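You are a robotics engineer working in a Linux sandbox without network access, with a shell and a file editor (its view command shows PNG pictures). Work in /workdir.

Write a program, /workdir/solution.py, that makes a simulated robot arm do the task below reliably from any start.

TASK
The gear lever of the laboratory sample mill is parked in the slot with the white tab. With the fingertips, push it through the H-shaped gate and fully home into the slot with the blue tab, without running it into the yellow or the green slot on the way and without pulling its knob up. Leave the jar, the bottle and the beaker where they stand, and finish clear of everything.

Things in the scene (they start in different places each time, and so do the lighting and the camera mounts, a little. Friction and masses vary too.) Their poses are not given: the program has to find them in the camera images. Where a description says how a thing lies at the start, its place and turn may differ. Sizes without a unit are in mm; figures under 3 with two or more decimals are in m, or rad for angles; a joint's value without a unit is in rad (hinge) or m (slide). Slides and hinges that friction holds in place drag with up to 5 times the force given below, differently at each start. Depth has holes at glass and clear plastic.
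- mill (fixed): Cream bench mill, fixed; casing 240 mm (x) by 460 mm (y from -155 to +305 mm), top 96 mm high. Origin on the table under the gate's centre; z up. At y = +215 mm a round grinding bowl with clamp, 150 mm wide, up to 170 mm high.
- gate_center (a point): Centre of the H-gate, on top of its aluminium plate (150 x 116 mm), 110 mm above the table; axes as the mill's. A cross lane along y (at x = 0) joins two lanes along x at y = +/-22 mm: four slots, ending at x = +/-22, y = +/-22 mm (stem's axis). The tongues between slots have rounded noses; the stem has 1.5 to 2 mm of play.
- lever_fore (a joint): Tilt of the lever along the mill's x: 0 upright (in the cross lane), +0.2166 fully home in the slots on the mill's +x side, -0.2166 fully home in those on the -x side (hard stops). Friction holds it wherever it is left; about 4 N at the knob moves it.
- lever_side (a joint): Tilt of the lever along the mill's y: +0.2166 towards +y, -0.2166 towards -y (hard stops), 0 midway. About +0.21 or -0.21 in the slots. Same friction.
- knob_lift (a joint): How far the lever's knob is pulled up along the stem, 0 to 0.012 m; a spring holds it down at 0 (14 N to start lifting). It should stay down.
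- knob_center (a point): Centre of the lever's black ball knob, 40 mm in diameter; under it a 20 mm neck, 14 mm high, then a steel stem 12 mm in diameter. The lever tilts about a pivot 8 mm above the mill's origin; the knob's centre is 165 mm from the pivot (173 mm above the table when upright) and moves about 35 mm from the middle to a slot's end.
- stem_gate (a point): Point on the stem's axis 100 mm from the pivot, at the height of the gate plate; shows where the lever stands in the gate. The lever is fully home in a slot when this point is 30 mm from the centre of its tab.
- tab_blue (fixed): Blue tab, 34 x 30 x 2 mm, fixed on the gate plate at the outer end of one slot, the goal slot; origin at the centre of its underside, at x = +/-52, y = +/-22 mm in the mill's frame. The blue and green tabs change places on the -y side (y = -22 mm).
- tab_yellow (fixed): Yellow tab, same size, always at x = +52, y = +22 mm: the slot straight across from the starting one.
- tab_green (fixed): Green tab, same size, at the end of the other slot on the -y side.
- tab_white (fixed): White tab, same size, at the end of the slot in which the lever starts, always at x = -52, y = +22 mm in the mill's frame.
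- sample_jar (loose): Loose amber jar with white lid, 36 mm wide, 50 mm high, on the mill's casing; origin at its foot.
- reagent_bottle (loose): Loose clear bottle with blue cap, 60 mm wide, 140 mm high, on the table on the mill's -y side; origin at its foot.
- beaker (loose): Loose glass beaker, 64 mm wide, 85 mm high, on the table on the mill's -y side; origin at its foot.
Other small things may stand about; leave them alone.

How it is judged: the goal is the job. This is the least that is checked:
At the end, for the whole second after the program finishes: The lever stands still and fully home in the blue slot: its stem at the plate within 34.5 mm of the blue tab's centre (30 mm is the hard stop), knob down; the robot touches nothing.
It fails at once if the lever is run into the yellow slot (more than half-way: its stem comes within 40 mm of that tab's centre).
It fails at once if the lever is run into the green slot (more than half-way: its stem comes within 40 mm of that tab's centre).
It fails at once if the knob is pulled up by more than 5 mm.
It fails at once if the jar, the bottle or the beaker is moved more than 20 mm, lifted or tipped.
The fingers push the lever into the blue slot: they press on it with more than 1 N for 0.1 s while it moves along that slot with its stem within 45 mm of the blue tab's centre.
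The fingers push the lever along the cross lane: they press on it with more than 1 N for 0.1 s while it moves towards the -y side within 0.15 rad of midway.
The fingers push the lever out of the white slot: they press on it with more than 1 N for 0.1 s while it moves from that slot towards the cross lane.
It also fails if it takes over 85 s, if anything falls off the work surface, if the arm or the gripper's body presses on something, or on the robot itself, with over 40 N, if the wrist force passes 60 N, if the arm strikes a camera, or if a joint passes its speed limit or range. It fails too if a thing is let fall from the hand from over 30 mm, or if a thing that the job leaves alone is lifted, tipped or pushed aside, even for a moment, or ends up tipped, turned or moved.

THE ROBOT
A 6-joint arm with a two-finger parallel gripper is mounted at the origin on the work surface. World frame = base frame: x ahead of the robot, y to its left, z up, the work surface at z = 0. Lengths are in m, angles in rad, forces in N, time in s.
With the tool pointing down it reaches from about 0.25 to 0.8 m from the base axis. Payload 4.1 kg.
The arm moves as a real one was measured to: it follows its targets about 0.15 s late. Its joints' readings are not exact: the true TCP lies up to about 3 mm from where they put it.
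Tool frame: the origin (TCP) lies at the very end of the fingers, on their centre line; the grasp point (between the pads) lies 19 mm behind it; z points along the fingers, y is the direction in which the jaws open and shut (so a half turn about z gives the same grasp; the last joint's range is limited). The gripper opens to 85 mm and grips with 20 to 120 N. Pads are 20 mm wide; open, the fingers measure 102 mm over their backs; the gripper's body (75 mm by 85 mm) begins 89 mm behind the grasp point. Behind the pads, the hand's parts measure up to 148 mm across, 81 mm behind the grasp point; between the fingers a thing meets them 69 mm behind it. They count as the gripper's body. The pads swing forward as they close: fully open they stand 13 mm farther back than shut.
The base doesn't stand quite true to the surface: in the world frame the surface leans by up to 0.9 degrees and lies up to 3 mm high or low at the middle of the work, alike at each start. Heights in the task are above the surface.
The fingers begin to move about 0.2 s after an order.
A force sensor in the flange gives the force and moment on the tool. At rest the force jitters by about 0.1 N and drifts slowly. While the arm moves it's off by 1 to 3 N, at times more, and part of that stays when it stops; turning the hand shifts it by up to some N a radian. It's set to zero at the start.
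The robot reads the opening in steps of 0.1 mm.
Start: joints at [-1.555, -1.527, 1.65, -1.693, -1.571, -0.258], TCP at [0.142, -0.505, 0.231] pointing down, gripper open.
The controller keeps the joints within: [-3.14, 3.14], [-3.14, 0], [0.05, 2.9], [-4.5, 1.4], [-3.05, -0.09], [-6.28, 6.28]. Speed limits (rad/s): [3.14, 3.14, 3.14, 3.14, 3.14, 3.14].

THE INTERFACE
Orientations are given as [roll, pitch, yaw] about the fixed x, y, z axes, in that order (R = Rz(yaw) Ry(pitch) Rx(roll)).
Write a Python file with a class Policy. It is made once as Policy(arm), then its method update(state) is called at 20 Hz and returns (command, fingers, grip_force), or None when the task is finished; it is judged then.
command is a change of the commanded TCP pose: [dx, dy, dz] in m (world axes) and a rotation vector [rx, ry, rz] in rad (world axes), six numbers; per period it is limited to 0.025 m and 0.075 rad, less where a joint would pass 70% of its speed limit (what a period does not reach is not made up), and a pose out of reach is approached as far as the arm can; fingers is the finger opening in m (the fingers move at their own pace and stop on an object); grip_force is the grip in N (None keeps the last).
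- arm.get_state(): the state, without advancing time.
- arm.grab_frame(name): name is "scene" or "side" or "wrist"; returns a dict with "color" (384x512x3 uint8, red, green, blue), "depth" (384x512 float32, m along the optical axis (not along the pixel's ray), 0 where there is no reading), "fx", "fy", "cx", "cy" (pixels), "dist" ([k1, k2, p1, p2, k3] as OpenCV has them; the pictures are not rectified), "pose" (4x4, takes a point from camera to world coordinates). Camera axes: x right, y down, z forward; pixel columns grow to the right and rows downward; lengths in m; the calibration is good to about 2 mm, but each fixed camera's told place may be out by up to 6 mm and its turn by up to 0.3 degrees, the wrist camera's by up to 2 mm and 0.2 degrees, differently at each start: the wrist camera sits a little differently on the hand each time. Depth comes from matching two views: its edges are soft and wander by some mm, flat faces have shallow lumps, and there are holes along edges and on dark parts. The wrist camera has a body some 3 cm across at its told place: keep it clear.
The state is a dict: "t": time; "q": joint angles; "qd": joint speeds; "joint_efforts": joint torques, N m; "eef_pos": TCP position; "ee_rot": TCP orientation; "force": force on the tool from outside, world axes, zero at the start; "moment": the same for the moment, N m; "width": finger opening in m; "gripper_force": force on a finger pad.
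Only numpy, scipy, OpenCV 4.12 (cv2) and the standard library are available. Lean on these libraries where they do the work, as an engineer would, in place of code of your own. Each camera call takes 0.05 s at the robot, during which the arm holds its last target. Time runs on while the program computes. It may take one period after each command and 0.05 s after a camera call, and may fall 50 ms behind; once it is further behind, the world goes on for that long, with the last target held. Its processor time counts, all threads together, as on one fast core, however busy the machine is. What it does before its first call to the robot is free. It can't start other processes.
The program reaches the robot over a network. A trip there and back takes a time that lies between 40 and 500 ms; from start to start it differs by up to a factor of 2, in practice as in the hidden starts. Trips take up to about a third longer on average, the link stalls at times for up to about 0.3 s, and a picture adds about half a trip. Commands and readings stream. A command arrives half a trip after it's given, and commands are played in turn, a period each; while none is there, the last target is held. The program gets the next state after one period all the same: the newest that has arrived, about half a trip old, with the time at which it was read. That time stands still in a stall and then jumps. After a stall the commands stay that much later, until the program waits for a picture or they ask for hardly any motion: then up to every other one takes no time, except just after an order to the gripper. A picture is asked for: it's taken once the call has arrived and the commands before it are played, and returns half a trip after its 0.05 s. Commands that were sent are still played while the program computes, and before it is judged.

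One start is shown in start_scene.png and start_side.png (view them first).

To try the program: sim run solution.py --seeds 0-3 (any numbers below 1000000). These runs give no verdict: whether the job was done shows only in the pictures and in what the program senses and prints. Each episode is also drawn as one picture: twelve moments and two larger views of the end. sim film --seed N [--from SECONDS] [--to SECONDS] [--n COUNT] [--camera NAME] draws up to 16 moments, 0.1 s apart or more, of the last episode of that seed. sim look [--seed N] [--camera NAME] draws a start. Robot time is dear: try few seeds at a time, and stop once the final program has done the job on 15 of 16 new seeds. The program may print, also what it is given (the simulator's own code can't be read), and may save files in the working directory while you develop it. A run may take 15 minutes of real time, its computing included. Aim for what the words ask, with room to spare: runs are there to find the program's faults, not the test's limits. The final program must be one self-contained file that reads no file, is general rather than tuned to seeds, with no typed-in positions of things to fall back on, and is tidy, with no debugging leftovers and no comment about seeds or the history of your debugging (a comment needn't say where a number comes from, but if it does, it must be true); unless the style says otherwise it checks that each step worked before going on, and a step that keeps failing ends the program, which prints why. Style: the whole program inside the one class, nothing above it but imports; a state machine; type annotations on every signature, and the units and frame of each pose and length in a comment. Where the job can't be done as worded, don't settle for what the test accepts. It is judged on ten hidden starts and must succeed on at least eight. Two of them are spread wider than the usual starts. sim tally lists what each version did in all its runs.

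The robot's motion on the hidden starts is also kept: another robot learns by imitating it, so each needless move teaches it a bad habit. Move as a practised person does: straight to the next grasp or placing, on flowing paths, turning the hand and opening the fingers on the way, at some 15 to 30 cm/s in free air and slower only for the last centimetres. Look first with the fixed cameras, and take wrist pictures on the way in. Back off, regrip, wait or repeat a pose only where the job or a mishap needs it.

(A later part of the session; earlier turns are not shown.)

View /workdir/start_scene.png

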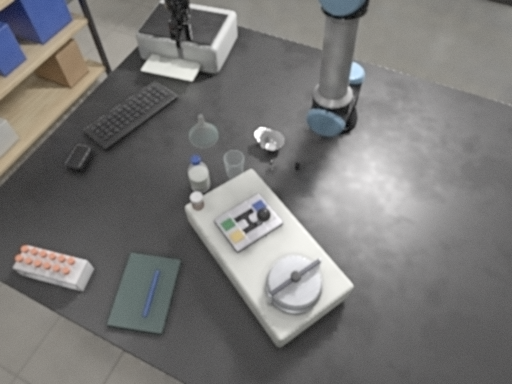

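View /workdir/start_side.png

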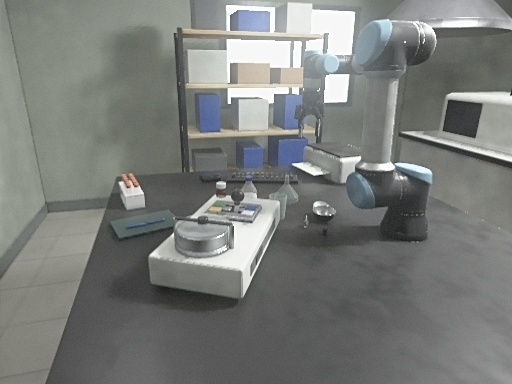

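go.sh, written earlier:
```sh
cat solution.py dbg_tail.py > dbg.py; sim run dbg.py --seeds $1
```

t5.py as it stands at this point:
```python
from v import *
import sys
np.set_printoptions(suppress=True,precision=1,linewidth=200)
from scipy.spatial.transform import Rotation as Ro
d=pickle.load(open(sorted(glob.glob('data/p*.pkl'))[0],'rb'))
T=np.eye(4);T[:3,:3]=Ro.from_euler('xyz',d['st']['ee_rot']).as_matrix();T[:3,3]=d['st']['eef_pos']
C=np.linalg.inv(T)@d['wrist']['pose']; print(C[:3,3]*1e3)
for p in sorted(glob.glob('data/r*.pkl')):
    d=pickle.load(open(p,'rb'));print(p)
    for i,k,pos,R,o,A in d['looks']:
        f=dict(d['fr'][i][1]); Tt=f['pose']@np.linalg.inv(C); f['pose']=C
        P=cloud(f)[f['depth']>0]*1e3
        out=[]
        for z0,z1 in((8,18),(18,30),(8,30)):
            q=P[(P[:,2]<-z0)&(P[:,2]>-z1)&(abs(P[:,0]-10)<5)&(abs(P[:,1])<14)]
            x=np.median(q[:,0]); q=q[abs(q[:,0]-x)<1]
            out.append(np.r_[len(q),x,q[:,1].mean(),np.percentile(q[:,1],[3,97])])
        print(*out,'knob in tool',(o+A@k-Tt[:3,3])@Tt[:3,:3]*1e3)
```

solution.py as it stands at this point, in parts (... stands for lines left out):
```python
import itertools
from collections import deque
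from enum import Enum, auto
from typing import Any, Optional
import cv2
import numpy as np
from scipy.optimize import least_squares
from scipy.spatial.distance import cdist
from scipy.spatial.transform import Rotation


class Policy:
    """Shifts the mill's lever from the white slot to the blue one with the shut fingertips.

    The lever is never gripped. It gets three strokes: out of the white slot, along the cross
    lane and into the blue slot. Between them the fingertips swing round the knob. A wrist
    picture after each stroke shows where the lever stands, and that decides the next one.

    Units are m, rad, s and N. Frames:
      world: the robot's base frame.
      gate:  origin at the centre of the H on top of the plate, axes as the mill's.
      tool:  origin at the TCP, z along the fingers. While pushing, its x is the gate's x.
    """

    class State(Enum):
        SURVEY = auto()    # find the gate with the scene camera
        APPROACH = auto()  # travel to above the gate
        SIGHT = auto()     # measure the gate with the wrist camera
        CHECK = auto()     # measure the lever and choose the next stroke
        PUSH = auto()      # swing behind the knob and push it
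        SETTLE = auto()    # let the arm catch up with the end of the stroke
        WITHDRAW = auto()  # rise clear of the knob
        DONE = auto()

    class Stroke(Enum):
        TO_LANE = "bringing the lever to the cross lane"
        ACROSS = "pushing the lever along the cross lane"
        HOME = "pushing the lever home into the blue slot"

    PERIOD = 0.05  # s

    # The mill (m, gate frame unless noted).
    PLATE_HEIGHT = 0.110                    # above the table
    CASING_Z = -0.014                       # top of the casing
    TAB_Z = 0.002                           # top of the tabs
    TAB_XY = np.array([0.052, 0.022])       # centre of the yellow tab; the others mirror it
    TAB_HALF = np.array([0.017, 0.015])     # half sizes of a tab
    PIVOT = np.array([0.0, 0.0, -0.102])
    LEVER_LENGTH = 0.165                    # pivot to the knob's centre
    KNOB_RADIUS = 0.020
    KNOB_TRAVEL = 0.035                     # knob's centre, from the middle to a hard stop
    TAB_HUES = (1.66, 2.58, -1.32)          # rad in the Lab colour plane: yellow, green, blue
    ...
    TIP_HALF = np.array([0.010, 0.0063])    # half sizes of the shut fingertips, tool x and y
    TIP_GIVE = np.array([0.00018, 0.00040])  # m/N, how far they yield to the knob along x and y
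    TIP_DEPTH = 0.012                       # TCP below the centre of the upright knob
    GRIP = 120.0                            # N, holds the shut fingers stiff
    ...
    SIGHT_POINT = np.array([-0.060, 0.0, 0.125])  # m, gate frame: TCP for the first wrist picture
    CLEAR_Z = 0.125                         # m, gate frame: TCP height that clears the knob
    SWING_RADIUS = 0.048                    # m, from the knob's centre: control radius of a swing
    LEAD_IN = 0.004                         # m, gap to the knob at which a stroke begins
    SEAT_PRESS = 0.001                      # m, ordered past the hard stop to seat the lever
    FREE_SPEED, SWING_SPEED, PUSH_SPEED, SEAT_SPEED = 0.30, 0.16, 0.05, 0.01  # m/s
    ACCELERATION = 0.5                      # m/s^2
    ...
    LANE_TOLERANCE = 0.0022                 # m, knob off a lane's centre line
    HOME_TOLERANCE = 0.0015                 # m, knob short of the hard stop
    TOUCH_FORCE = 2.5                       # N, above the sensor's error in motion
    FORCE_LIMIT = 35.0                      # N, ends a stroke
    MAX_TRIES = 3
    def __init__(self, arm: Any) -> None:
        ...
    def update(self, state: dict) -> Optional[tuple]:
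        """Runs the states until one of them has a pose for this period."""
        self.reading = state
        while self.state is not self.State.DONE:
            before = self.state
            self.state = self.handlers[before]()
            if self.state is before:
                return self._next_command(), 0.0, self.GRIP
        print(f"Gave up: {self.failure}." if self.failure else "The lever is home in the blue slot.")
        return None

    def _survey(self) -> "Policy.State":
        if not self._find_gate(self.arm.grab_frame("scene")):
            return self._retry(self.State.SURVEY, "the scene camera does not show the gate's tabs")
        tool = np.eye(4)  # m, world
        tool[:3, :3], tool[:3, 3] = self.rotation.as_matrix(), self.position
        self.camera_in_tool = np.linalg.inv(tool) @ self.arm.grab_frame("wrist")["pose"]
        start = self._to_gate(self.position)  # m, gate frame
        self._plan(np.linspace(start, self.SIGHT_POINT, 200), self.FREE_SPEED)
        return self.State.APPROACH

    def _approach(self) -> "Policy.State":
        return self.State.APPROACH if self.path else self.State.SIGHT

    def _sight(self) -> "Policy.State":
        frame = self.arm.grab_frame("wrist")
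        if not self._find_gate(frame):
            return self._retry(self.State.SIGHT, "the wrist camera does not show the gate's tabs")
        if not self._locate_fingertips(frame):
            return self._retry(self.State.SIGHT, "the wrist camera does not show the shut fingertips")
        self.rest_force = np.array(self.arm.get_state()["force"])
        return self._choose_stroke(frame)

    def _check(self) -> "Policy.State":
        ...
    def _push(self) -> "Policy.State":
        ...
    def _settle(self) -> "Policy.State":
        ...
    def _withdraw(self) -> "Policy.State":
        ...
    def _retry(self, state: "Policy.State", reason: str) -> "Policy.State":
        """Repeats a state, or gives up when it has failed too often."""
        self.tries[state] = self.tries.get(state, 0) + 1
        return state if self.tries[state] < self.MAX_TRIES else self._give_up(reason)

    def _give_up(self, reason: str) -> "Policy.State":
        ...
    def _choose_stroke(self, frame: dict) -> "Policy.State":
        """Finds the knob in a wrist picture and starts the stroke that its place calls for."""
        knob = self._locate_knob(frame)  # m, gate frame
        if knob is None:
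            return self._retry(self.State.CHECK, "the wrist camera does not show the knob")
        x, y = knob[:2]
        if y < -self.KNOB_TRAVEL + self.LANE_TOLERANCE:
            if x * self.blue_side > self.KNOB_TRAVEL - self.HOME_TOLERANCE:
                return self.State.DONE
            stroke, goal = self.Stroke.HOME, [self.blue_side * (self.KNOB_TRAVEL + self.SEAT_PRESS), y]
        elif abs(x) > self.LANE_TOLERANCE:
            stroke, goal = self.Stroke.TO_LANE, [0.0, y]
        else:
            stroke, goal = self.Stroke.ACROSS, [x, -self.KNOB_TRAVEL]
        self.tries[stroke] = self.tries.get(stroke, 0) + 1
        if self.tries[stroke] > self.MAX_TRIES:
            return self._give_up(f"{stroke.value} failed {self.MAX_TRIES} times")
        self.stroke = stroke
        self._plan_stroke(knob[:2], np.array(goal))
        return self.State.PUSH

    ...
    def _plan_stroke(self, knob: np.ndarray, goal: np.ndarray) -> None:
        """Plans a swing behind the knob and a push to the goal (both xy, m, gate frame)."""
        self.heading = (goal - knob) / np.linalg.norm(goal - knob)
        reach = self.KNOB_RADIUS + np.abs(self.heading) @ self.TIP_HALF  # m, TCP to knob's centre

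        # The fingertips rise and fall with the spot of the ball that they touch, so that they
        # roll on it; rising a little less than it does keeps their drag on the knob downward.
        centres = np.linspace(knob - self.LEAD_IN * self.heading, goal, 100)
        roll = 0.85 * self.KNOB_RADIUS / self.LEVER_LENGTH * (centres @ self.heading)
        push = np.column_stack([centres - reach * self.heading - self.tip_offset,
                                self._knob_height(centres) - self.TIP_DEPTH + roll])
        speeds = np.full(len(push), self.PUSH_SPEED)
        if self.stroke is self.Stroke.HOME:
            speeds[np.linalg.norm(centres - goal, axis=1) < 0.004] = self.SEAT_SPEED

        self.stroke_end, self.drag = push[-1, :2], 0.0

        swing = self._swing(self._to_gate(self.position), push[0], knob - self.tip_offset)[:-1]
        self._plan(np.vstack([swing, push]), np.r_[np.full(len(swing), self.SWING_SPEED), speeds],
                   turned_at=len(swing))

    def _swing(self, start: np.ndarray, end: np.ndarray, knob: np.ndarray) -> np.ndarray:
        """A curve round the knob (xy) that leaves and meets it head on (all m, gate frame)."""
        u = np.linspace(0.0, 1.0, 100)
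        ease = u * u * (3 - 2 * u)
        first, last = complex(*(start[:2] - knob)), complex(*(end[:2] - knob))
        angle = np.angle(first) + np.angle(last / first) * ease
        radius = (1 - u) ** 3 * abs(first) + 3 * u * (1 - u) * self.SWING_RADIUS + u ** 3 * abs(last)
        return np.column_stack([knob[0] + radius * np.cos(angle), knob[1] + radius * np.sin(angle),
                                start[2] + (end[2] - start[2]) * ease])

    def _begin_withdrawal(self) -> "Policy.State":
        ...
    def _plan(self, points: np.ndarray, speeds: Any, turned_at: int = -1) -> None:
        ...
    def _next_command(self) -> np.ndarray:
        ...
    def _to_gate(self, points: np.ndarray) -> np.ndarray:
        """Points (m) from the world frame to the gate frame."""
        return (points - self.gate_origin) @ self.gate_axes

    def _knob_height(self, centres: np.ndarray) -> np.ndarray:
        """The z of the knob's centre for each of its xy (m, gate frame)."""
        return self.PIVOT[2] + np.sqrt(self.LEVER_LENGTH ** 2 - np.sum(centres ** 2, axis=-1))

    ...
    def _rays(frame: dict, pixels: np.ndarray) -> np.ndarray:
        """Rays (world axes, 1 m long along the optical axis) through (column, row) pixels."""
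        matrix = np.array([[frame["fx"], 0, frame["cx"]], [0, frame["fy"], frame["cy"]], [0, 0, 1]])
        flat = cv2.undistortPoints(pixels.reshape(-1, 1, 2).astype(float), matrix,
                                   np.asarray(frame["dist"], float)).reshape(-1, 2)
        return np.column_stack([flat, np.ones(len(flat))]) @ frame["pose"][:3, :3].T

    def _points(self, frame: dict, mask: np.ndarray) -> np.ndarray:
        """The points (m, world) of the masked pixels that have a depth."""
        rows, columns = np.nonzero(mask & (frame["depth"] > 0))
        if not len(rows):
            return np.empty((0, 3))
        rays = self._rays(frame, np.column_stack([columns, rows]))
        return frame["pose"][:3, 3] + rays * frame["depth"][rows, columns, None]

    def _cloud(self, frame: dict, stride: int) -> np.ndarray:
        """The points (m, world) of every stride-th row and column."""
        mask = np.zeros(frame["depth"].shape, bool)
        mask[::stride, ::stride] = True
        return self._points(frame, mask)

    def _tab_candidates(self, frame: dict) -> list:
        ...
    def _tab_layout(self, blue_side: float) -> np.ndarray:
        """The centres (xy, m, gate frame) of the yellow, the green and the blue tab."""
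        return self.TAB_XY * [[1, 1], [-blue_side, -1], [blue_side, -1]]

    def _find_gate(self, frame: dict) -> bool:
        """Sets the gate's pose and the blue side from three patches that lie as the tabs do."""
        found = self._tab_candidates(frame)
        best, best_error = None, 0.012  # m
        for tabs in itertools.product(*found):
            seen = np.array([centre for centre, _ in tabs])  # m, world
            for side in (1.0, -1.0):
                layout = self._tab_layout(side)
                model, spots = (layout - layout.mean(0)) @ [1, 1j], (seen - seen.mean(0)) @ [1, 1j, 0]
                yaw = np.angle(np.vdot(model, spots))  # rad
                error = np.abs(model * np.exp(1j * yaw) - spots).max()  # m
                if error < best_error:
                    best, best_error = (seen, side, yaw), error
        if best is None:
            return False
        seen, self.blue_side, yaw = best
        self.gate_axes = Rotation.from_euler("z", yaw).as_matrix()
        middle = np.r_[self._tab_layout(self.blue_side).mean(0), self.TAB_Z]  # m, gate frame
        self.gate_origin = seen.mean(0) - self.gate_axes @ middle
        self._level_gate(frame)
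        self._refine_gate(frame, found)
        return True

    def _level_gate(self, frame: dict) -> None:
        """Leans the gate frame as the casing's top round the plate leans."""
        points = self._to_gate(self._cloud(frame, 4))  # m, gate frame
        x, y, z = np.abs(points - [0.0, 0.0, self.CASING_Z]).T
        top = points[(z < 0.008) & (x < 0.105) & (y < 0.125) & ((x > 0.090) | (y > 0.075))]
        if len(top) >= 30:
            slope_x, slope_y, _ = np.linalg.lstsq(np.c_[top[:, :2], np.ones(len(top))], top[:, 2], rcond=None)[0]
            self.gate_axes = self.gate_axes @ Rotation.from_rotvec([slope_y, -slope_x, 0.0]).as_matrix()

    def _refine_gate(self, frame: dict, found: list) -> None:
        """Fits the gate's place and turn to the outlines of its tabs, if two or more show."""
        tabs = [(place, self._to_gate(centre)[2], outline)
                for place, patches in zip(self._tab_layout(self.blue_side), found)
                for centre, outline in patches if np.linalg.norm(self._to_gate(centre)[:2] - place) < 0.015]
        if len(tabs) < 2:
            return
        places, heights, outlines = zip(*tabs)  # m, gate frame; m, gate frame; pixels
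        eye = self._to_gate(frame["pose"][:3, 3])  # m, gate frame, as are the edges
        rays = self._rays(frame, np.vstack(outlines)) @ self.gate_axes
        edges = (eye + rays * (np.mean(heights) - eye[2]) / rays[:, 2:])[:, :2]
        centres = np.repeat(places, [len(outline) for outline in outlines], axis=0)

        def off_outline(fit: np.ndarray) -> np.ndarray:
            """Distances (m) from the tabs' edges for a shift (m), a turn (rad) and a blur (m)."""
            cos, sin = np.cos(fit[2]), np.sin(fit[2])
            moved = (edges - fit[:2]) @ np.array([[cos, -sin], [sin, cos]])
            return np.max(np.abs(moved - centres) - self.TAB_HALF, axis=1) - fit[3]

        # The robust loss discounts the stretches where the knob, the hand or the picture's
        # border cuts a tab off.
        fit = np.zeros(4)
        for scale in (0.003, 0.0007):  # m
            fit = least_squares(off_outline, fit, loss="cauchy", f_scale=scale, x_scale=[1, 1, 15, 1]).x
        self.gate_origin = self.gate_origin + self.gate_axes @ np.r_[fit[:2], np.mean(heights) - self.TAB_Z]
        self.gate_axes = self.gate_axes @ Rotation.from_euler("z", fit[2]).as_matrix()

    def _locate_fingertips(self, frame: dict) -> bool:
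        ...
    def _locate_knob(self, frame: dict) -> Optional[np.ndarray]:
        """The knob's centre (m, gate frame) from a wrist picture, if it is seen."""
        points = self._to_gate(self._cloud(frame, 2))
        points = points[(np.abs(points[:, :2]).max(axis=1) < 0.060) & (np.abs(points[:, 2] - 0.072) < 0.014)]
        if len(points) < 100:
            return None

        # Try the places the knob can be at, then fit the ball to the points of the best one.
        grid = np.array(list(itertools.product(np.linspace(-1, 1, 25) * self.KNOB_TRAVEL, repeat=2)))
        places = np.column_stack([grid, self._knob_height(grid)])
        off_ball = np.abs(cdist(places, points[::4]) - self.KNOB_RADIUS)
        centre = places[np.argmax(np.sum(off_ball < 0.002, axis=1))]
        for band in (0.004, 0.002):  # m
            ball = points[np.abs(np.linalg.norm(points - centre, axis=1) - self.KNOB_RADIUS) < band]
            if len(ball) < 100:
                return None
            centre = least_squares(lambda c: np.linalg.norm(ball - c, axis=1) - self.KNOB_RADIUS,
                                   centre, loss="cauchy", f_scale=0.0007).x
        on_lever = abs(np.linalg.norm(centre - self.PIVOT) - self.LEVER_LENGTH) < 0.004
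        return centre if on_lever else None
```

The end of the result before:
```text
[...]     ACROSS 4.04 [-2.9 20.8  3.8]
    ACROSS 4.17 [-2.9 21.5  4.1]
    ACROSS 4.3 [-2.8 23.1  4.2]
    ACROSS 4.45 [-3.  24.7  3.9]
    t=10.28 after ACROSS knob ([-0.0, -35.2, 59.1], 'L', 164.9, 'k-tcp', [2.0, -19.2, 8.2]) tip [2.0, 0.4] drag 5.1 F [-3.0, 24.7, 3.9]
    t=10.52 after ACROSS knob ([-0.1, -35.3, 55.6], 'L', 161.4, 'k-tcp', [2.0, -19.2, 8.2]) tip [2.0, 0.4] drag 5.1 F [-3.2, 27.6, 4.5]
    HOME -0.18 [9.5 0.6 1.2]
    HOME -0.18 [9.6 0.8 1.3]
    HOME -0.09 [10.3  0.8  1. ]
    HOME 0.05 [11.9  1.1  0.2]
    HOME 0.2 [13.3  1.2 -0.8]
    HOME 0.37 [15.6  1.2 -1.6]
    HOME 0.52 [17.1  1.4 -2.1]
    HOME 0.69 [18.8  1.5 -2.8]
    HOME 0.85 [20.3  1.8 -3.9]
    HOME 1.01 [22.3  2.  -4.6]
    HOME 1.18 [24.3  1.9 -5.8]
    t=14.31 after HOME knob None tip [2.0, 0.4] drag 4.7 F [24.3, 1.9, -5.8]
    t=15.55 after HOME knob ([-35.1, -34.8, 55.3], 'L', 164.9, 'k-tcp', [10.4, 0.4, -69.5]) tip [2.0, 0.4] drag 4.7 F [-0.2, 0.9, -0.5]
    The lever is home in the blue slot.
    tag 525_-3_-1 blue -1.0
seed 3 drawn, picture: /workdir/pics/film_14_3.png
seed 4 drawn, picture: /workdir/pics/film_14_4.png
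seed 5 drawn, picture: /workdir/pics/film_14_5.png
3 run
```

```bash
cd /workdir; cat > solution.py <<'E'
import itertools
from collections import Counter, deque
from enum import Enum, auto
from typing import Any, Optional, Union

import cv2
import numpy as np
from scipy.optimize import least_squares
from scipy.spatial.distance import cdist
from scipy.spatial.transform import Rotation


class Policy:
    """Shifts the mill's lever from the white slot to the blue one with the shut fingertips.

    The lever is never gripped. It gets three strokes: out of the white slot, along the cross
    lane and into the blue slot. Between them the fingertips swing round the knob. A wrist
    picture after each stroke shows where the lever stands, and that decides what comes next.

    Units are m, rad, s and N. Frames:
      world: the robot's base frame.
      gate:  origin at the centre of the H on top of the plate, axes as the mill's.
      tool:  origin at the TCP, z along the fingers. At the gate its x is the gate's x.
    """

    class State(Enum):
        SURVEY = auto()    # find the gate with the scene camera
        APPROACH = auto()  # travel to above the gate, shutting the fingers
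        SIGHT = auto()     # measure the gate, the fingertips and the lever with the wrist camera
        PUSH = auto()      # swing behind the knob and push it
        CHECK = auto()     # measure the lever again and choose the next stroke
        WITHDRAW = auto()  # rise clear of the knob
        DONE = auto()

    class Stroke(Enum):
        TO_LANE = "bringing the lever to the cross lane"
        ACROSS = "pushing the lever along the cross lane"
        HOME = "pushing the lever home into the blue slot"

    # The mill.
    PLATE_HEIGHT = 0.110                  # m, above the table
    CASING_Z = -0.014                     # m, gate frame: top of the casing
    TAB_Z = 0.002                         # m, gate frame: top of the tabs
    TAB_XY = np.array([0.052, 0.022])     # m, gate frame: the yellow tab; the others mirror it
    TAB_HALF = np.array([0.017, 0.015])   # m, gate axes: half sizes of a tab
    TAB_HUES = (1.66, 2.58, -1.32)        # rad in the Lab colour plane: yellow, green, blue
    PIVOT = np.array([0.0, 0.0, -0.102])  # m, gate frame
    LEVER_LENGTH = 0.165                  # m, pivot to the knob's centre
    KNOB_RADIUS = 0.020                   # m
    KNOB_TRAVEL = 0.035                   # m, the knob's centre from the middle to a hard stop

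    # The hand.
    TIP_REACH = np.array([0.010, 0.0047])  # m, tool x and y: TCP to where a ball meets the shut tips
    TIP_GIVE = 0.0002                      # m/N, how far the tips and the arm yield to the knob
    TIP_DEPTH = 0.012                      # m, TCP below the centre of the upright knob
    GRIP = 120.0                           # N, holds the shut fingers together

    # Motion.
    PERIOD = 0.05                                 # s
    SIGHT_POINT = np.array([-0.060, 0.0, 0.125])  # m, gate frame: TCP for the first look
    CLEAR_Z = 0.125                               # m, gate frame: TCP well above the knob
    SWING_RADIUS = 0.048                          # m, from the knob's centre: shapes a swing
    LEAD_IN = 0.004                               # m, gap to the knob at which a push begins
    SEAT_PRESS = 0.001                            # m, ordered past the hard stop to seat the lever
    SEAT_LENGTH = 0.004                           # m, the slow end of the last stroke
    FREE_SPEED = 0.30                             # m/s
    SWING_SPEED = 0.16                            # m/s
    PUSH_SPEED = 0.05                             # m/s
    SEAT_SPEED = 0.012                            # m/s
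    ACCELERATION = 0.5                            # m/s^2
    TURN_STEP = 0.07                              # rad a period, within the controller's limit
    CATCH_UP = 3                                  # periods by which the arm follows its targets

    # Checks.
    LANE_TOLERANCE = 0.0022  # m, the knob off a lane's centre line
    HOME_TOLERANCE = 0.0012  # m, the knob short of the hard stop
    MAX_CORRECTION = 0.003   # m, by which a repeated stroke is lengthened or shortened
    TOUCH_FORCE = 2.5        # N, less is taken for the sensor's error
    FORCE_LIMIT = 42.0       # N, breaks a stroke off
    MAX_TRIES = 3

    def __init__(self, arm: Any) -> None:
        self.arm = arm
        self.state = self.State.SURVEY
        self.handlers = {
            self.State.SURVEY: self._survey, self.State.APPROACH: self._approach,
            self.State.SIGHT: self._sight, self.State.PUSH: self._push,
            self.State.CHECK: self._check, self.State.WITHDRAW: self._withdraw,
        }
        self.tries: Counter = Counter()
        self.failure: Optional[str] = None

        self.reading = arm.get_state()
        self.position = np.array(self.reading["eef_pos"])                   # m, world: commanded TCP
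        self.rotation = Rotation.from_euler("xyz", self.reading["ee_rot"])  # world: commanded tool
        self.path: deque = deque()       # m, world: TCP poses to come, one a period

        self.gate_origin = np.zeros(3)   # m, world
        self.gate_axes = np.eye(3)       # columns: the gate's axes in the world
        self.blue_side = 0.0             # sign of the blue tab's x in the gate frame
        self.camera_in_tool = np.eye(4)  # m, tool frame: the wrist camera's told pose
        self.tip_offset = np.zeros(2)    # m, gate axes: from the told TCP to the tips as seen
        self.rest_force = np.zeros(3)    # N, world: what the sensor reads in free air

        self.stroke: Optional[Policy.Stroke] = None
        self.heading = np.zeros(2)       # gate axes: unit direction of the stroke
        self.stroke_end = np.zeros(2)    # m, gate frame: TCP at the stroke's end, without the give
        self.drag = 0.0                  # N, the lever's friction along the stroke
        self.give = 0.0                  # m, added along the stroke to make up for the yielding

    # ------------------------------------------------------------------ state machine

    def update(self, state: dict) -> Optional[tuple]:
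        """Runs the states until one of them stays, and returns this period's command."""
        self.reading = state
        while self.state is not self.State.DONE:
            before = self.state
            self.state = self.handlers[before]()
            if self.state is before:
                return self._next_command(), 0.0, self.GRIP
        print(f"Gave up: {self.failure}." if self.failure else "The lever is home in the blue slot.")
        return None

    def _survey(self) -> "Policy.State":
        if not self._find_gate(self.arm.grab_frame("scene")):
            return self._retry(self.State.SURVEY, "the scene camera does not show the gate's tabs")
        tool = np.eye(4)  # m, world; the arm is still at rest
        tool[:3, :3], tool[:3, 3] = self.rotation.as_matrix(), self.position
        self.camera_in_tool = np.linalg.inv(tool) @ self.arm.grab_frame("wrist")["pose"]
        self._plan(np.linspace(self._to_gate(self.position), self.SIGHT_POINT, 200), self.FREE_SPEED)
        return self.State.APPROACH

    def _approach(self) -> "Policy.State":
        return self.State.APPROACH if self.path else self.State.SIGHT

    def _sight(self) -> "Policy.State":
        frame = self.arm.grab_frame("wrist")
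        if not self._find_gate(frame):
            return self._retry(self.State.SIGHT, "the wrist camera does not show the gate's tabs")
        if not self._locate_fingertips(frame):
            return self._retry(self.State.SIGHT, "the wrist camera does not show the shut fingertips")
        self.rest_force = np.array(self.arm.get_state()["force"])
        return self._choose_stroke(frame)

    def _push(self) -> "Policy.State":
        force = (self.reading["force"] - self.rest_force) @ self.gate_axes  # N, gate axes
        if np.linalg.norm(force) > self.FORCE_LIMIT:
            print(f"Too much resistance while {self.stroke.value}; backing off.")
            return self._begin_withdrawal()
        if not self.path:
            return self._begin_withdrawal() if self.stroke is self.Stroke.HOME else self.State.CHECK

        # The friction is felt short of the stroke's end, where no hard stop adds to it.
        to_go = (self.stroke_end - self._to_gate(self.reading["eef_pos"])[:2]) @ self.heading  # m
        resistance = -force[:2] @ self.heading  # N
        if to_go > 0.006 and resistance > self.TOUCH_FORCE:
            self.drag += 0.5 * (resistance - self.drag)
        self.give += 0.5 * (self.TIP_GIVE * self.drag - self.give)
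        return self.State.PUSH

    def _check(self) -> "Policy.State":
        frame = self.arm.grab_frame("wrist")
        self._refine_gate(frame, self._tab_candidates(frame))
        return self._choose_stroke(frame)

    def _withdraw(self) -> "Policy.State":
        if self.path:
            return self.State.WITHDRAW
        return self.State.DONE if self.failure else self.State.CHECK

    def _choose_stroke(self, frame: dict) -> "Policy.State":
        """Finds the knob in a wrist picture and starts the stroke that its place calls for."""
        knob = self._locate_knob(frame)  # m, gate frame, as is the goal
        if knob is None:
            return self._retry(self.State.CHECK, "the wrist camera does not show the knob")
        x, y = knob[:2]
        if y < -self.KNOB_TRAVEL + self.LANE_TOLERANCE:
            if x * self.blue_side > self.KNOB_TRAVEL - self.HOME_TOLERANCE:
                return self._begin_withdrawal() if self._is_at_knob() else self.State.DONE
            stroke, goal = self.Stroke.HOME, [self.blue_side * (self.KNOB_TRAVEL + self.SEAT_PRESS), y]
        elif abs(x) > self.LANE_TOLERANCE:
            stroke, goal = self.Stroke.TO_LANE, [0.0, y]
        else:
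            stroke, goal = self.Stroke.ACROSS, [x, -self.KNOB_TRAVEL]

        self.tries[stroke] += 1
        if self.tries[stroke] > self.MAX_TRIES:
            return self._give_up(f"{stroke.value} failed {self.MAX_TRIES} times")
        if stroke is self.stroke:
            miss = (goal - knob[:2]) @ self.heading  # m, by which the last try fell short
            print(f"Off by {miss * 1000:.1f} mm after {stroke.value}; pushing again.")
            self.tip_offset -= self.heading * np.clip(miss, -self.MAX_CORRECTION, self.MAX_CORRECTION)
        else:
            self.stroke, self.drag = stroke, 0.0
        self._plan_stroke(knob[:2], np.array(goal))
        return self.State.PUSH

    def _retry(self, state: "Policy.State", reason: str) -> "Policy.State":
        """Repeats a state, or gives up when it has failed too often."""
        self.tries[state] += 1
        return state if self.tries[state] < self.MAX_TRIES else self._give_up(reason)

    def _give_up(self, reason: str) -> "Policy.State":
        self.failure = reason
        return self._begin_withdrawal() if self._is_at_knob() else self.State.DONE

    def _is_at_knob(self) -> bool:
        """Whether the fingertips are down beside the knob, not clear above it."""
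        return self.stroke is not None and self._to_gate(self.position)[2] < self.CLEAR_Z - 0.025

    # ------------------------------------------------------------------ motion

    def _plan_stroke(self, knob: np.ndarray, goal: np.ndarray) -> None:
        """Plans a swing behind the knob and a push to the goal (both xy, m, gate frame)."""
        self.heading = (goal - knob) / np.linalg.norm(goal - knob)
        reach = self.KNOB_RADIUS + np.abs(self.heading) @ self.TIP_REACH  # m, tips to knob's centre

        # The tips rise and fall with the spot of the ball that they touch, so that it rolls on
        # them and is not dragged up its stem.
        centres = np.linspace(knob - self.LEAD_IN * self.heading, goal, 100)  # m, gate frame
        roll = self.KNOB_RADIUS / self.LEVER_LENGTH * (centres @ self.heading)  # m
        push = np.column_stack([centres - reach * self.heading - self.tip_offset,  # m, gate frame
                                self._knob_height(centres) - self.TIP_DEPTH + roll])
        speeds = np.full(len(push), self.PUSH_SPEED)
        if self.stroke is self.Stroke.HOME:
            speeds[np.linalg.norm(centres - goal, axis=1) < self.SEAT_LENGTH] = self.SEAT_SPEED
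        self.stroke_end = push[-1, :2]

        swing = self._swing(self._to_gate(self.position), push[0], knob - self.tip_offset)[:-1]
        self._plan(np.vstack([swing, push]), np.r_[np.full(len(swing), self.SWING_SPEED), speeds],
                   turned_at=len(swing))
        self.path.extend([self.path[-1]] * self.CATCH_UP)

    def _swing(self, start: np.ndarray, end: np.ndarray, knob: np.ndarray) -> np.ndarray:
        """A curve round the knob (xy) that leaves and meets it head on (all m, gate frame)."""
        u = np.linspace(0.0, 1.0, 100)
        ease = u * u * (3 - 2 * u)
        first, last = complex(*(start[:2] - knob)), complex(*(end[:2] - knob))
        angle = np.angle(first) + np.angle(last * first.conjugate()) * ease
        radius = (1 - u) ** 3 * abs(first) + 3 * u * (1 - u) * self.SWING_RADIUS + u ** 3 * abs(last)
        return np.column_stack([knob[0] + radius * np.cos(angle), knob[1] + radius * np.sin(angle),
                                start[2] + (end[2] - start[2]) * ease])

    def _begin_withdrawal(self) -> "Policy.State":
        """Plans a curve off the knob and up, to where the hand does not hide it from the camera."""
        start = self._to_gate(self.position)  # m, gate frame, as are the other points
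        eased = start - np.r_[0.015 * self.heading, 0.0]
        above = np.r_[eased[:2], self.CLEAR_Z]
        knob_x = start[0] + self.heading[0] * (self.KNOB_RADIUS + self.TIP_REACH[0])
        end = np.r_[min(above[0], knob_x - 0.010), above[1:]]
        u = np.linspace(0.0, 1.0, 100)[:, None]
        curve = (1 - u) ** 3 * start + 3 * u * (1 - u) * ((1 - u) * eased + u * above) + u ** 3 * end
        self._plan(curve, self.SWING_SPEED)
        return self.State.WITHDRAW

    def _plan(self, points: np.ndarray, limits: Union[float, np.ndarray], turned_at: int = -1) -> None:
        """Times a dense curve (m, gate frame) from rest to rest under its speed limits (m/s).

        The hand turns on the way and is square to the gate from the point `turned_at` on.
        """
        steps = np.diff(points, axis=0)  # m
        lengths = np.linalg.norm(steps, axis=1)  # m
        bends = np.linalg.norm(np.diff(steps / lengths[:, None], axis=0), axis=1) / lengths[1:]  # 1/m
        limits = np.minimum(limits, np.r_[0.0, np.sqrt(self.ACCELERATION / (bends + 1e-9)), 0.0])
        distance = np.r_[0.0, np.cumsum(lengths)]  # m
        gaps = np.abs(distance[:, None] - distance)  # m
        speeds = np.sqrt(np.min(limits ** 2 + 2 * self.ACCELERATION * gaps, axis=1))  # m/s
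        times = np.r_[0.0, np.cumsum(2 * lengths / (speeds[:-1] + speeds[1:]))]  # s
        ticks = np.linspace(0.0, times[-1], int(np.ceil(times[-1] / self.PERIOD)) + 1)[1:]  # s
        samples = np.column_stack([np.interp(ticks, times, axis) for axis in points.T])  # m, gate frame

        square = Rotation.from_matrix(self.gate_axes @ np.diag([1.0, -1.0, -1.0]))  # tool in the world
        turn = (square * self.rotation.inv()).as_rotvec()  # rad, world
        shares = np.minimum(np.interp(ticks, times, distance) / distance[turned_at], 1.0)
        self.give = 0.0
        self.path = deque((self.gate_origin + self.gate_axes @ sample,
                           Rotation.from_rotvec(share * turn) * self.rotation)
                          for sample, share in zip(samples, shares))

    def _next_command(self) -> np.ndarray:
        """The step (m and rad, world) to the path's next pose; zero if there is no path."""
        if not self.path:
            return np.zeros(6)
        position, rotation = self.path.popleft()  # m, world
        shift = position + self.gate_axes[:, :2] @ self.heading * self.give - self.position
        turn = (rotation * self.rotation.inv()).as_rotvec()
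        turn *= self.TURN_STEP / max(np.linalg.norm(turn), self.TURN_STEP)
        self.position, self.rotation = self.position + shift, Rotation.from_rotvec(turn) * self.rotation
        return np.r_[shift, turn]

    # ------------------------------------------------------------------ geometry

    def _to_gate(self, points: np.ndarray) -> np.ndarray:
        """Points (m) from the world frame to the gate frame."""
        return (points - self.gate_origin) @ self.gate_axes

    def _knob_height(self, centres: np.ndarray) -> np.ndarray:
        """The z of the knob's centre for each of its xy (m, gate frame)."""
        return self.PIVOT[2] + np.sqrt(self.LEVER_LENGTH ** 2 - np.sum(centres ** 2, axis=-1))

    def _tab_layout(self, blue_side: float) -> np.ndarray:
        """The centres (xy, m, gate frame) of the yellow, the green and the blue tab."""
        return self.TAB_XY * [[1, 1], [-blue_side, -1], [blue_side, -1]]

    # ------------------------------------------------------------------ perception

    @staticmethod
    def _rays(frame: dict, pixels: np.ndarray) -> np.ndarray:
        """Rays (world axes, 1 m long along the optical axis) through (column, row) pixels."""
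        matrix = np.array([[frame["fx"], 0, frame["cx"]], [0, frame["fy"], frame["cy"]], [0, 0, 1]])
        flat = cv2.undistortPoints(pixels.reshape(-1, 1, 2).astype(float), matrix,
                                   np.asarray(frame["dist"], float)).reshape(-1, 2)
        return np.column_stack([flat, np.ones(len(flat))]) @ frame["pose"][:3, :3].T

    def _points(self, frame: dict, mask: np.ndarray) -> np.ndarray:
        """The points (m, world) of the masked pixels that have a depth."""
        rows, columns = np.nonzero(mask & (frame["depth"] > 0))
        if not len(rows):
            return np.empty((0, 3))
        rays = self._rays(frame, np.column_stack([columns, rows]))
        return frame["pose"][:3, 3] + rays * frame["depth"][rows, columns, None]

    def _cloud(self, frame: dict, stride: int) -> np.ndarray:
        """The points (m, world) of every stride-th row and column."""
        mask = np.zeros(frame["depth"].shape, bool)
        mask[::stride, ::stride] = True
        return self._points(frame, mask)

    def _tab_candidates(self, frame: dict) -> list:
        """For each colour, the tab-like patches: (centre in m, world; outline in pixels)."""
        lab = cv2.cvtColor(frame["color"], cv2.COLOR_RGB2Lab).astype(np.float32) - 128
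        chroma, hue = cv2.cartToPolar(lab[..., 1], lab[..., 2])
        found: list = [[] for _ in self.TAB_HUES]
        for patches, tab_hue in zip(found, self.TAB_HUES):
            mask = ((chroma > 11) & (np.cos(hue - tab_hue) > np.cos(0.45))).astype(np.uint8)
            for outline in cv2.findContours(mask, cv2.RETR_EXTERNAL, cv2.CHAIN_APPROX_NONE)[0]:
                if cv2.contourArea(outline) < 10:
                    continue
                patch = cv2.drawContours(np.zeros_like(mask), [outline], 0, 1, cv2.FILLED)
                points = self._points(frame, patch > 0)  # m, world
                if len(points) < 10:
                    continue
                centre = np.median(points, axis=0)
                spread = np.median(np.linalg.norm(points - centre, axis=1))  # m
                if abs(centre[2] - self.PLATE_HEIGHT) < 0.035 and 0.005 < spread < 0.020:
                    patches.append((centre, outline.reshape(-1, 2)))
        return found

    def _find_gate(self, frame: dict) -> bool:
        """Sets the gate's pose and the blue side from three patches that lie as the tabs do."""
        found = self._tab_candidates(frame)
        best, best_error = None, 0.012  # m
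        for tabs in itertools.product(*found):
            seen = np.array([centre for centre, _ in tabs])  # m, world
            spots = (seen - seen.mean(axis=0)) @ [1, 1j, 0]  # m, world axes, as x + iy
            for side in (1.0, -1.0):
                layout = self._tab_layout(side)
                model = (layout - layout.mean(axis=0)) @ [1, 1j]  # m, gate axes, as x + iy
                yaw = np.angle(np.vdot(model, spots))  # rad, world
                error = np.abs(model * np.exp(1j * yaw) - spots).max()  # m
                if error < best_error:
                    best, best_error = (seen, side, yaw), error
        if best is None:
            return False
        seen, self.blue_side, yaw = best
        self.gate_axes = Rotation.from_euler("z", yaw).as_matrix()
        middle = np.r_[self._tab_layout(self.blue_side).mean(axis=0), self.TAB_Z]  # m, gate frame
        self.gate_origin = seen.mean(axis=0) - self.gate_axes @ middle
        self._level_gate(frame)
        self._refine_gate(frame, found)
        return True

    def _level_gate(self, frame: dict) -> None:
        """Leans the gate frame as the casing's top round the plate leans."""
        points = self._to_gate(self._cloud(frame, 4))  # m, gate frame
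        x, y, z = np.abs(points - [0.0, 0.0, self.CASING_Z]).T
        top = points[(z < 0.008) & (x < 0.105) & (y < 0.125) & ((x > 0.090) | (y > 0.075))]
        if len(top) >= 30:
            slopes = np.linalg.lstsq(np.c_[top[:, :2], np.ones(len(top))], top[:, 2], rcond=None)[0]
            self.gate_axes = self.gate_axes @ Rotation.from_rotvec([slopes[1], -slopes[0], 0]).as_matrix()

    def _refine_gate(self, frame: dict, found: list) -> None:
        """Fits the gate's place and turn to the outlines of its tabs, if two or more show."""
        tabs = [(place, self._to_gate(centre)[2], outline)
                for place, patches in zip(self._tab_layout(self.blue_side), found)
                for centre, outline in patches
                if np.linalg.norm(self._to_gate(centre)[:2] - place) < 0.015]
        if len(tabs) < 2:
            return
        places, heights, outlines = zip(*tabs)  # m, gate frame; m, gate frame; pixels
        height = np.average(heights, weights=[len(outline) for outline in outlines])
        eye = self._to_gate(frame["pose"][:3, 3])  # m, gate frame, as are the edges and centres
        rays = self._rays(frame, np.vstack(outlines)) @ self.gate_axes
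        edges = (eye + rays * (height - eye[2]) / rays[:, 2:])[:, :2]
        centres = np.repeat(places, [len(outline) for outline in outlines], axis=0)

        def off_outline(fit: np.ndarray) -> np.ndarray:
            """Distances (m) from the tabs' edges for a shift (xy, m), a turn (rad) and a blur (m)."""
            cos, sin = np.cos(fit[2]), np.sin(fit[2])
            moved = (edges - fit[:2]) @ np.array([[cos, -sin], [sin, cos]])
            return np.max(np.abs(moved - centres) - self.TAB_HALF, axis=1) - fit[3]

        # The robust loss discounts the stretches where the knob, the hand or the picture's
        # border cuts a tab off.
        fit = np.zeros(4)
        for scale in (0.003, 0.0007):  # m
            fit = least_squares(off_outline, fit, loss="cauchy", f_scale=scale, x_scale=[1, 1, 15, 1]).x
        self.gate_origin = self.gate_origin + self.gate_axes @ np.r_[fit[:2], height - self.TAB_Z]
        self.gate_axes = self.gate_axes @ Rotation.from_euler("z", fit[2]).as_matrix()

    def _locate_fingertips(self, frame: dict) -> bool:
        """Sets where the camera sees the shut tips, which cancels the error of its mount."""
        points = self._cloud({**frame, "pose": self.camera_in_tool}, 1)  # m, tool frame
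        x, y, z = np.abs(points - [self.TIP_REACH[0], 0.0, -0.019]).T
        face = points[(x < 0.005) & (y < 0.014) & (z < 0.011)]  # the pads' side towards the camera
        if len(face) < 50:
            return False
        face_x = np.percentile(face[:, 0], 50, method="nearest")
        face_y = np.mean(np.percentile(face[np.abs(face[:, 0] - face_x) < 0.001, 1], [10, 90]))
        self.tip_offset = np.array([face_x - self.TIP_REACH[0], -face_y])
        return True

    def _locate_knob(self, frame: dict) -> Optional[np.ndarray]:
        """The knob's centre (m, gate frame) from a wrist picture, if it is seen."""
        points = self._to_gate(self._cloud(frame, 2))  # m, gate frame, as are the places below
        keep = (np.abs(points[:, :2]).max(axis=1) < 0.060) & (np.abs(points[:, 2] - 0.072) < 0.014)
        if self._is_at_knob():
            tips = self._to_gate(self.position)[:2] + self.tip_offset
            keep &= np.any(np.abs(points[:, :2] - tips) > self.TIP_REACH + 0.008, axis=1)
        points = points[keep]

        # Try the places the knob can be at, then fit the ball to the points of the best one.
        grid = np.array(list(itertools.product(np.linspace(-1, 1, 25) * self.KNOB_TRAVEL, repeat=2)))
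        places = np.column_stack([grid, self._knob_height(grid)])
        off_ball = np.abs(cdist(places, points[::4]) - self.KNOB_RADIUS)  # m
        centre = places[np.argmax(np.sum(off_ball < 0.002, axis=1))]
        for band in (0.004, 0.002):  # m
            ball = points[np.abs(np.linalg.norm(points - centre, axis=1) - self.KNOB_RADIUS) < band]
            if len(ball) < 100:
                return None
            centre = least_squares(lambda c: np.linalg.norm(ball - c, axis=1) - self.KNOB_RADIUS,
                                   centre, loss="cauchy", f_scale=0.0007).x
        on_lever = abs(np.linalg.norm(centre - self.PIVOT) - self.LEVER_LENGTH) < 0.005
        return centre if on_lever else None
E
cat > t6.py <<'E'
import pickle,glob,numpy as np,sys
from solution import *
np.set_printoptions(suppress=True,precision=1,linewidth=200)
class A:
    def get_state(s): return dict(eef_pos=np.zeros(3),ee_rot=np.zeros(3))
for n in sorted(glob.glob('data/r*.pkl')):
    d=pickle.load(open(n,'rb'));print(n); p=Policy(A())
    for j,(i,k,pos,R,o,Ax) in enumerate(d['looks']):
        f=d['fr'][i][1]; p.position=pos
        if j==0: p._find_gate(f)
        else:
            p.stroke=1; c=p._tab_candidates(f); p._refine_gate(f,c)
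        kn=p._locate_knob(f)
        print(p.gate_origin*1e3,round(np.degrees(np.arctan2(p.gate_axes[1,0],p.gate_axes[0,0])),2),None if kn is None else (kn*1e3,float(round(np.linalg.norm(kn-p.PIVOT)*1e3,1))),[len(x) for x in c] if j else '')
E
python3 t6.py; python3 - <<'E'
import pickle,numpy as np,cv2
rows=[]
for t in ('525_-3_-1','539_25_-3'):
    d=pickle.load(open(f'/workdir/data/r{t}.pkl','rb'))
    rows.append(np.hstack([d['fr'][l[0]][1]['color'][...,::-1] for l in [d['looks'][i] for i in (0,3,5)]]))
cv2.imwrite('/workdir/a.png',np.vstack(rows))
E
```

View /workdir/a.png

```text
data/r525_-3_-1.pkl
[525.2  -2.4 110.2] -0.96 (array([-30.1,  34.2,  56.6]), 165.0) 
[525.6  -1.9 110.5] -1.02 (array([-0.2, 34.1, 59.4]), 164.9) [1, 1, 1]
[525.4  -2.9 110.4] -1.03 (array([  0. , -35.1,  59.1]), 164.9) [1, 1, 0]
[525.4  -2.7 111. ] -1.3 (array([  0.1, -35.3,  58.5]), 164.4) [1, 1, 1]
[524.7  -2.2 110. ] -1.24 None [1, 1, 0]
[524.8  -2.8 110.2] -0.68 (array([-35.1, -34.8,  55.4]), 164.9) [1, 1, 2]
data/r527_29_-5.pkl
[526.   29.2 111. ] -5.31 (array([-25.8,  34.4,  57. ]), 164.7) 
[526.5  29.2 111.2] -5.21 (array([-2.7, 34.7, 59. ]), 164.7) [1, 1, 1]
[526.6  29.2 111.3] -5.27 (array([-2.6, 34.6, 59. ]), 164.7) [1, 1, 1]
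[526.6  29.2 111.3] -5.27 (array([-2.4, 34.7, 59.1]), 164.8) [1, 1, 1]
data/r530_-53_-31.pkl
[529.7 -52.8 111.1] -30.98 (array([-27. ,  34.5,  57.3]), 165.2) 
[530.2 -53.1 111.2] -31.07 (array([-2.4, 34.5, 59.5]), 165.1) [1, 1, 1]
[530.4 -53.1 111.3] -31.06 (array([-2.2, 34.4, 59.5]), 165.2) [1, 1, 1]
[529.5 -53.3 111.2] -30.96 (array([ -1.7, -29.6,  60.3]), 165.0) [1, 1, 0]
[529.5 -53.5 111.2] -30.69 (array([ -1.8, -29.9,  60.2]), 165.0) [1, 1, 0]
[529.8 -53.1 111.3] -31.19 (array([ -1.7, -30.7,  60. ]), 164.9) [1, 1, 1]
data/r539_25_-3.pkl
[539.2  25.3 108.8] -3.6 (array([-28.6,  34.4,  56.9]), 165.1) 
[539.9  25.4 109.2] -3.56 (array([-0.4, 34.4, 59.6]), 165.2) [1, 1, 1]
[539.4  25.1 109.4] -4.14 (array([  0.4, -35.4,  59.1]), 165.0) [1, 1, 1]
[539.4  25.1 109.3] -4.12 (array([  0.4, -35.4,  59.2]), 165.1) [1, 1, 1]
[539.3  25.6 109.1] -4.03 (array([ 34.9, -35.1,  55.5]), 165.1) [1, 0, 1]
[538.8  24.7 108.9] -3.36 (array([ 34.6, -35. ,  55.6]), 165.1) [1, 1, 2]
data/r564_-2_10.pkl
[564.5  -1.3 111.2] 9.87 (array([-24.6,  34.1,  57.4]), 164.8) 
[565.3  -1.  111.4] 9.87 (array([-0.9, 34.3, 59.4]), 165.0) [1, 1, 1]
[565.1  -1.6 111.7] 9.5 (array([ -0.3, -35.5,  58.9]), 164.8) [1, 1, 1]
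[565.1  -1.7 111.7] 9.51 (array([ -0.5, -35.4,  59. ]), 164.8) [1, 1, 1]
[565.   -1.1 111.5] 9.51 (array([ 34.8, -35. ,  55.4]), 165.0) [1, 0, 1]
[564.5  -1.7 111.5] 9.82 (array([ 34.7, -34.9,  55.4]), 164.9) [1, 1, 2]
data/r582_19_33.pkl
[581.6  19.6 110. ] 32.69 (array([-26.8,  34.7,  57.1]), 165.0) 
[582.3  19.8 110.3] 32.77 (array([-2.1, 34.6, 59.2]), 164.9) [1, 1, 1]
[582.1  19.2 110.5] 32.83 (array([ -1.5, -27.9,  60.4]), 164.8) [1, 1, 1]
[582.1  19.3 110.6] 32.69 (array([ -1.4, -28.5,  60.3]), 164.8) [1, 1, 1]
[582.1  19.1 110.6] 32.86 (array([ -1.5, -28.4,  60.3]), 164.7) [1, 1, 1]
```

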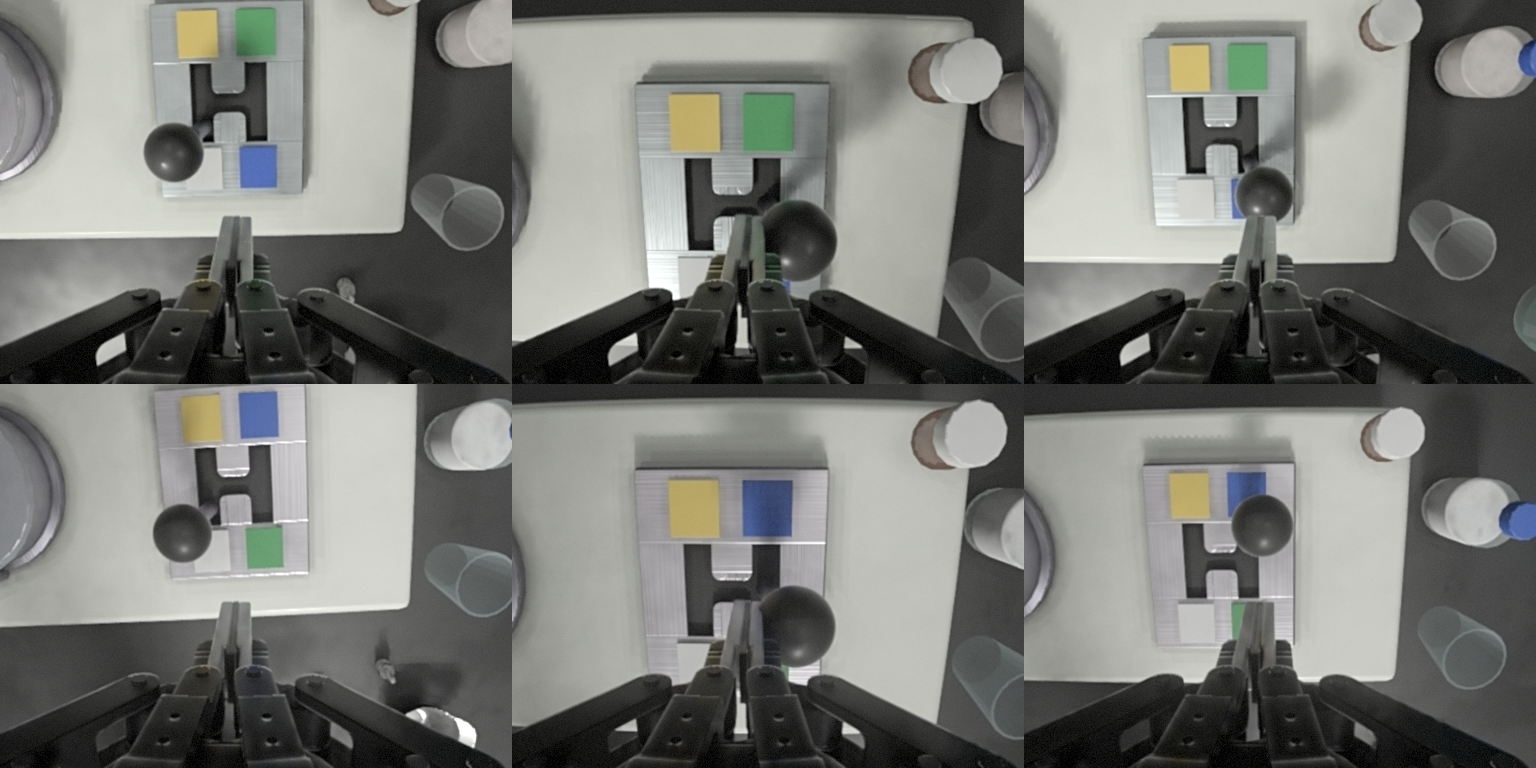

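```bash
cd /workdir; rm data/r*; sh go.sh 6-9
```

```text
seed 6: ran (12.17 s, 0.07 s of it while the program computed)
  peaks (forces smoothed over 0.04 s; joint_speed as a share of its limit): {'wrist_N': 12.1, 'joint_speed': 0.22}
  printed:
    t=2.67 after None knob ([-25.3, 34.7, 57.1], 'L', 164.7, 'k-tcp', [30.3, 36.5, -66.0]) tip [0.2, 0.5] drag 0.0 F [0.4, 1.0, -0.6]
    t=4.52 after TO_LANE knob ([-1.3, 34.4, 59.2], 'L', 164.8, 'k-tcp', [28.2, 0.5, 12.1]) tip [0.2, 0.5] drag 8.4 F [-7.9, 1.4, 7.8]
    t=7.31 after ACROSS knob ([0.1, -33.7, 59.2], 'L', 164.7, 'k-tcp', [1.2, -21.9, 8.1]) tip [0.2, 0.5] drag 6.9 F [-4.3, 6.8, -3.5]
    t=10.70 after HOME knob ([-34.9, -33.8, 55.3], 'L', 164.6, 'k-tcp', [12.1, -0.0, -70.1]) tip [0.2, 0.5] drag 6.8 F [0.4, -0.4, -0.0]
    The lever is home in the blue slot.
    tag 529_-102_7 blue -1.0
seed 7: ran (12.47 s, 0.07 s of it while the program computed)
  peaks (forces smoothed over 0.04 s; joint_speed as a share of its limit): {'wrist_N': 18.1, 'joint_speed': 0.26}
  printed:
    t=2.90 after None knob ([-32.6, 34.7, 56.3], 'L', 165.3, 'k-tcp', [30.2, 36.8, -70.6]) tip [0.4, 1.1] drag 0.0 F [-0.6, 0.4, -0.4]
    t=4.96 after TO_LANE knob ([-1.2, 34.8, 59.5], 'L', 165.2, 'k-tcp', [28.4, 1.4, 12.6]) tip [0.4, 1.1] drag 9.4 F [-7.9, 1.4, 9.1]
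    t=7.77 after ACROSS knob ([0.2, -33.1, 59.6], 'L', 164.9, 'k-tcp', [1.2, -20.6, 8.3]) tip [0.4, 1.1] drag 7.5 F [-4.1, 7.1, -5.1]
    t=10.97 after HOME knob ([34.8, -34.0, 56.0], 'L', 165.3, 'k-tcp', [41.8, 0.4, -69.5]) tip [0.4, 1.1] drag 7.0 F [0.3, 0.6, -0.2]
    The lever is home in the blue slot.
    tag 490_3_-2 blue 1.0
seed 8: ran (14.07 s, 0.07 s of it while the program computed)
  peaks (forces smoothed over 0.04 s; joint_speed as a share of its limit): {'wrist_N': 17.64, 'joint_speed': 0.31}
  printed:
    t=3.34 after None knob ([-31.2, 33.8, 56.1], 'L', 164.7, 'k-tcp', [22.6, 42.0, -68.1]) tip [0.4, 1.3] drag 0.0 F [0.5, -0.5, -0.0]
    t=5.39 after TO_LANE knob ([-1.2, 34.1, 59.2], 'L', 164.8, 'k-tcp', [27.9, 1.8, 12.0]) tip [0.4, 1.3] drag 8.6 F [-7.8, 1.9, 7.7]
    t=8.19 after ACROSS knob ([-0.2, -32.7, 59.4], 'L', 164.7, 'k-tcp', [1.3, -20.3, 8.0]) tip [0.4, 1.3] drag 6.9 F [-4.4, 6.4, -4.1]
    Off by 2.3 mm after pushing the lever along the cross lane; pushing again.
    t=9.39 after ACROSS knob ([-0.1, -34.9, 58.9], 'L', 164.7, 'k-tcp', [0.3, -19.6, 7.4]) tip [0.4, 3.6] drag 6.9 F [-0.4, 10.7, 2.8]
    t=12.58 after HOME knob ([34.6, -34.5, 55.2], 'L', 164.7, 'k-tcp', [42.2, 3.8, -70.0]) tip [0.4, 3.6] drag 6.5 F [-0.5, -0.1, -0.1]
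    The lever is home in the blue slot.
    tag 441_198_41 blue 1.0
seed 9: ran (12.67 s, 0.07 s of it while the program computed)
  peaks (forces smoothed over 0.04 s; joint_speed as a share of its limit): {'wrist_N': 10.71, 'joint_speed': 0.22}
  printed:
    t=2.95 after None knob ([-26.8, 33.9, 57.2], 'L', 165.0, 'k-tcp', [36.4, 31.7, -63.7]) tip [0.4, 0.1] drag 0.0 F [0.8, -0.4, 0.8]
    t=4.85 after TO_LANE knob ([-0.7, 34.1, 59.4], 'L', 164.9, 'k-tcp', [28.3, 0.2, 12.2]) tip [0.4, 0.1] drag 8.1 F [-7.4, 1.2, 6.9]
    t=7.69 after ACROSS knob ([0.4, -33.3, 59.5], 'L', 164.9, 'k-tcp', [1.4, -21.8, 8.1]) tip [0.4, 0.1] drag 6.5 F [-4.0, 6.0, -3.4]
    t=11.13 after HOME knob ([-34.8, -33.8, 55.9], 'L', 165.1, 'k-tcp', [12.3, -0.8, -69.7]) tip [0.4, 0.1] drag 6.5 F [-0.8, -0.3, 1.0]
    The lever is home in the blue slot.
    tag 590_-69_15 blue -1.0
seed 6 drawn, picture: /workdir/pics/film_18_6.png
seed 7 drawn, picture: /workdir/pics/film_18_7.png
seed 8 drawn, picture: /workdir/pics/film_18_8.png
seed 9 drawn, picture: /workdir/pics/film_18_9.png
4 run
```

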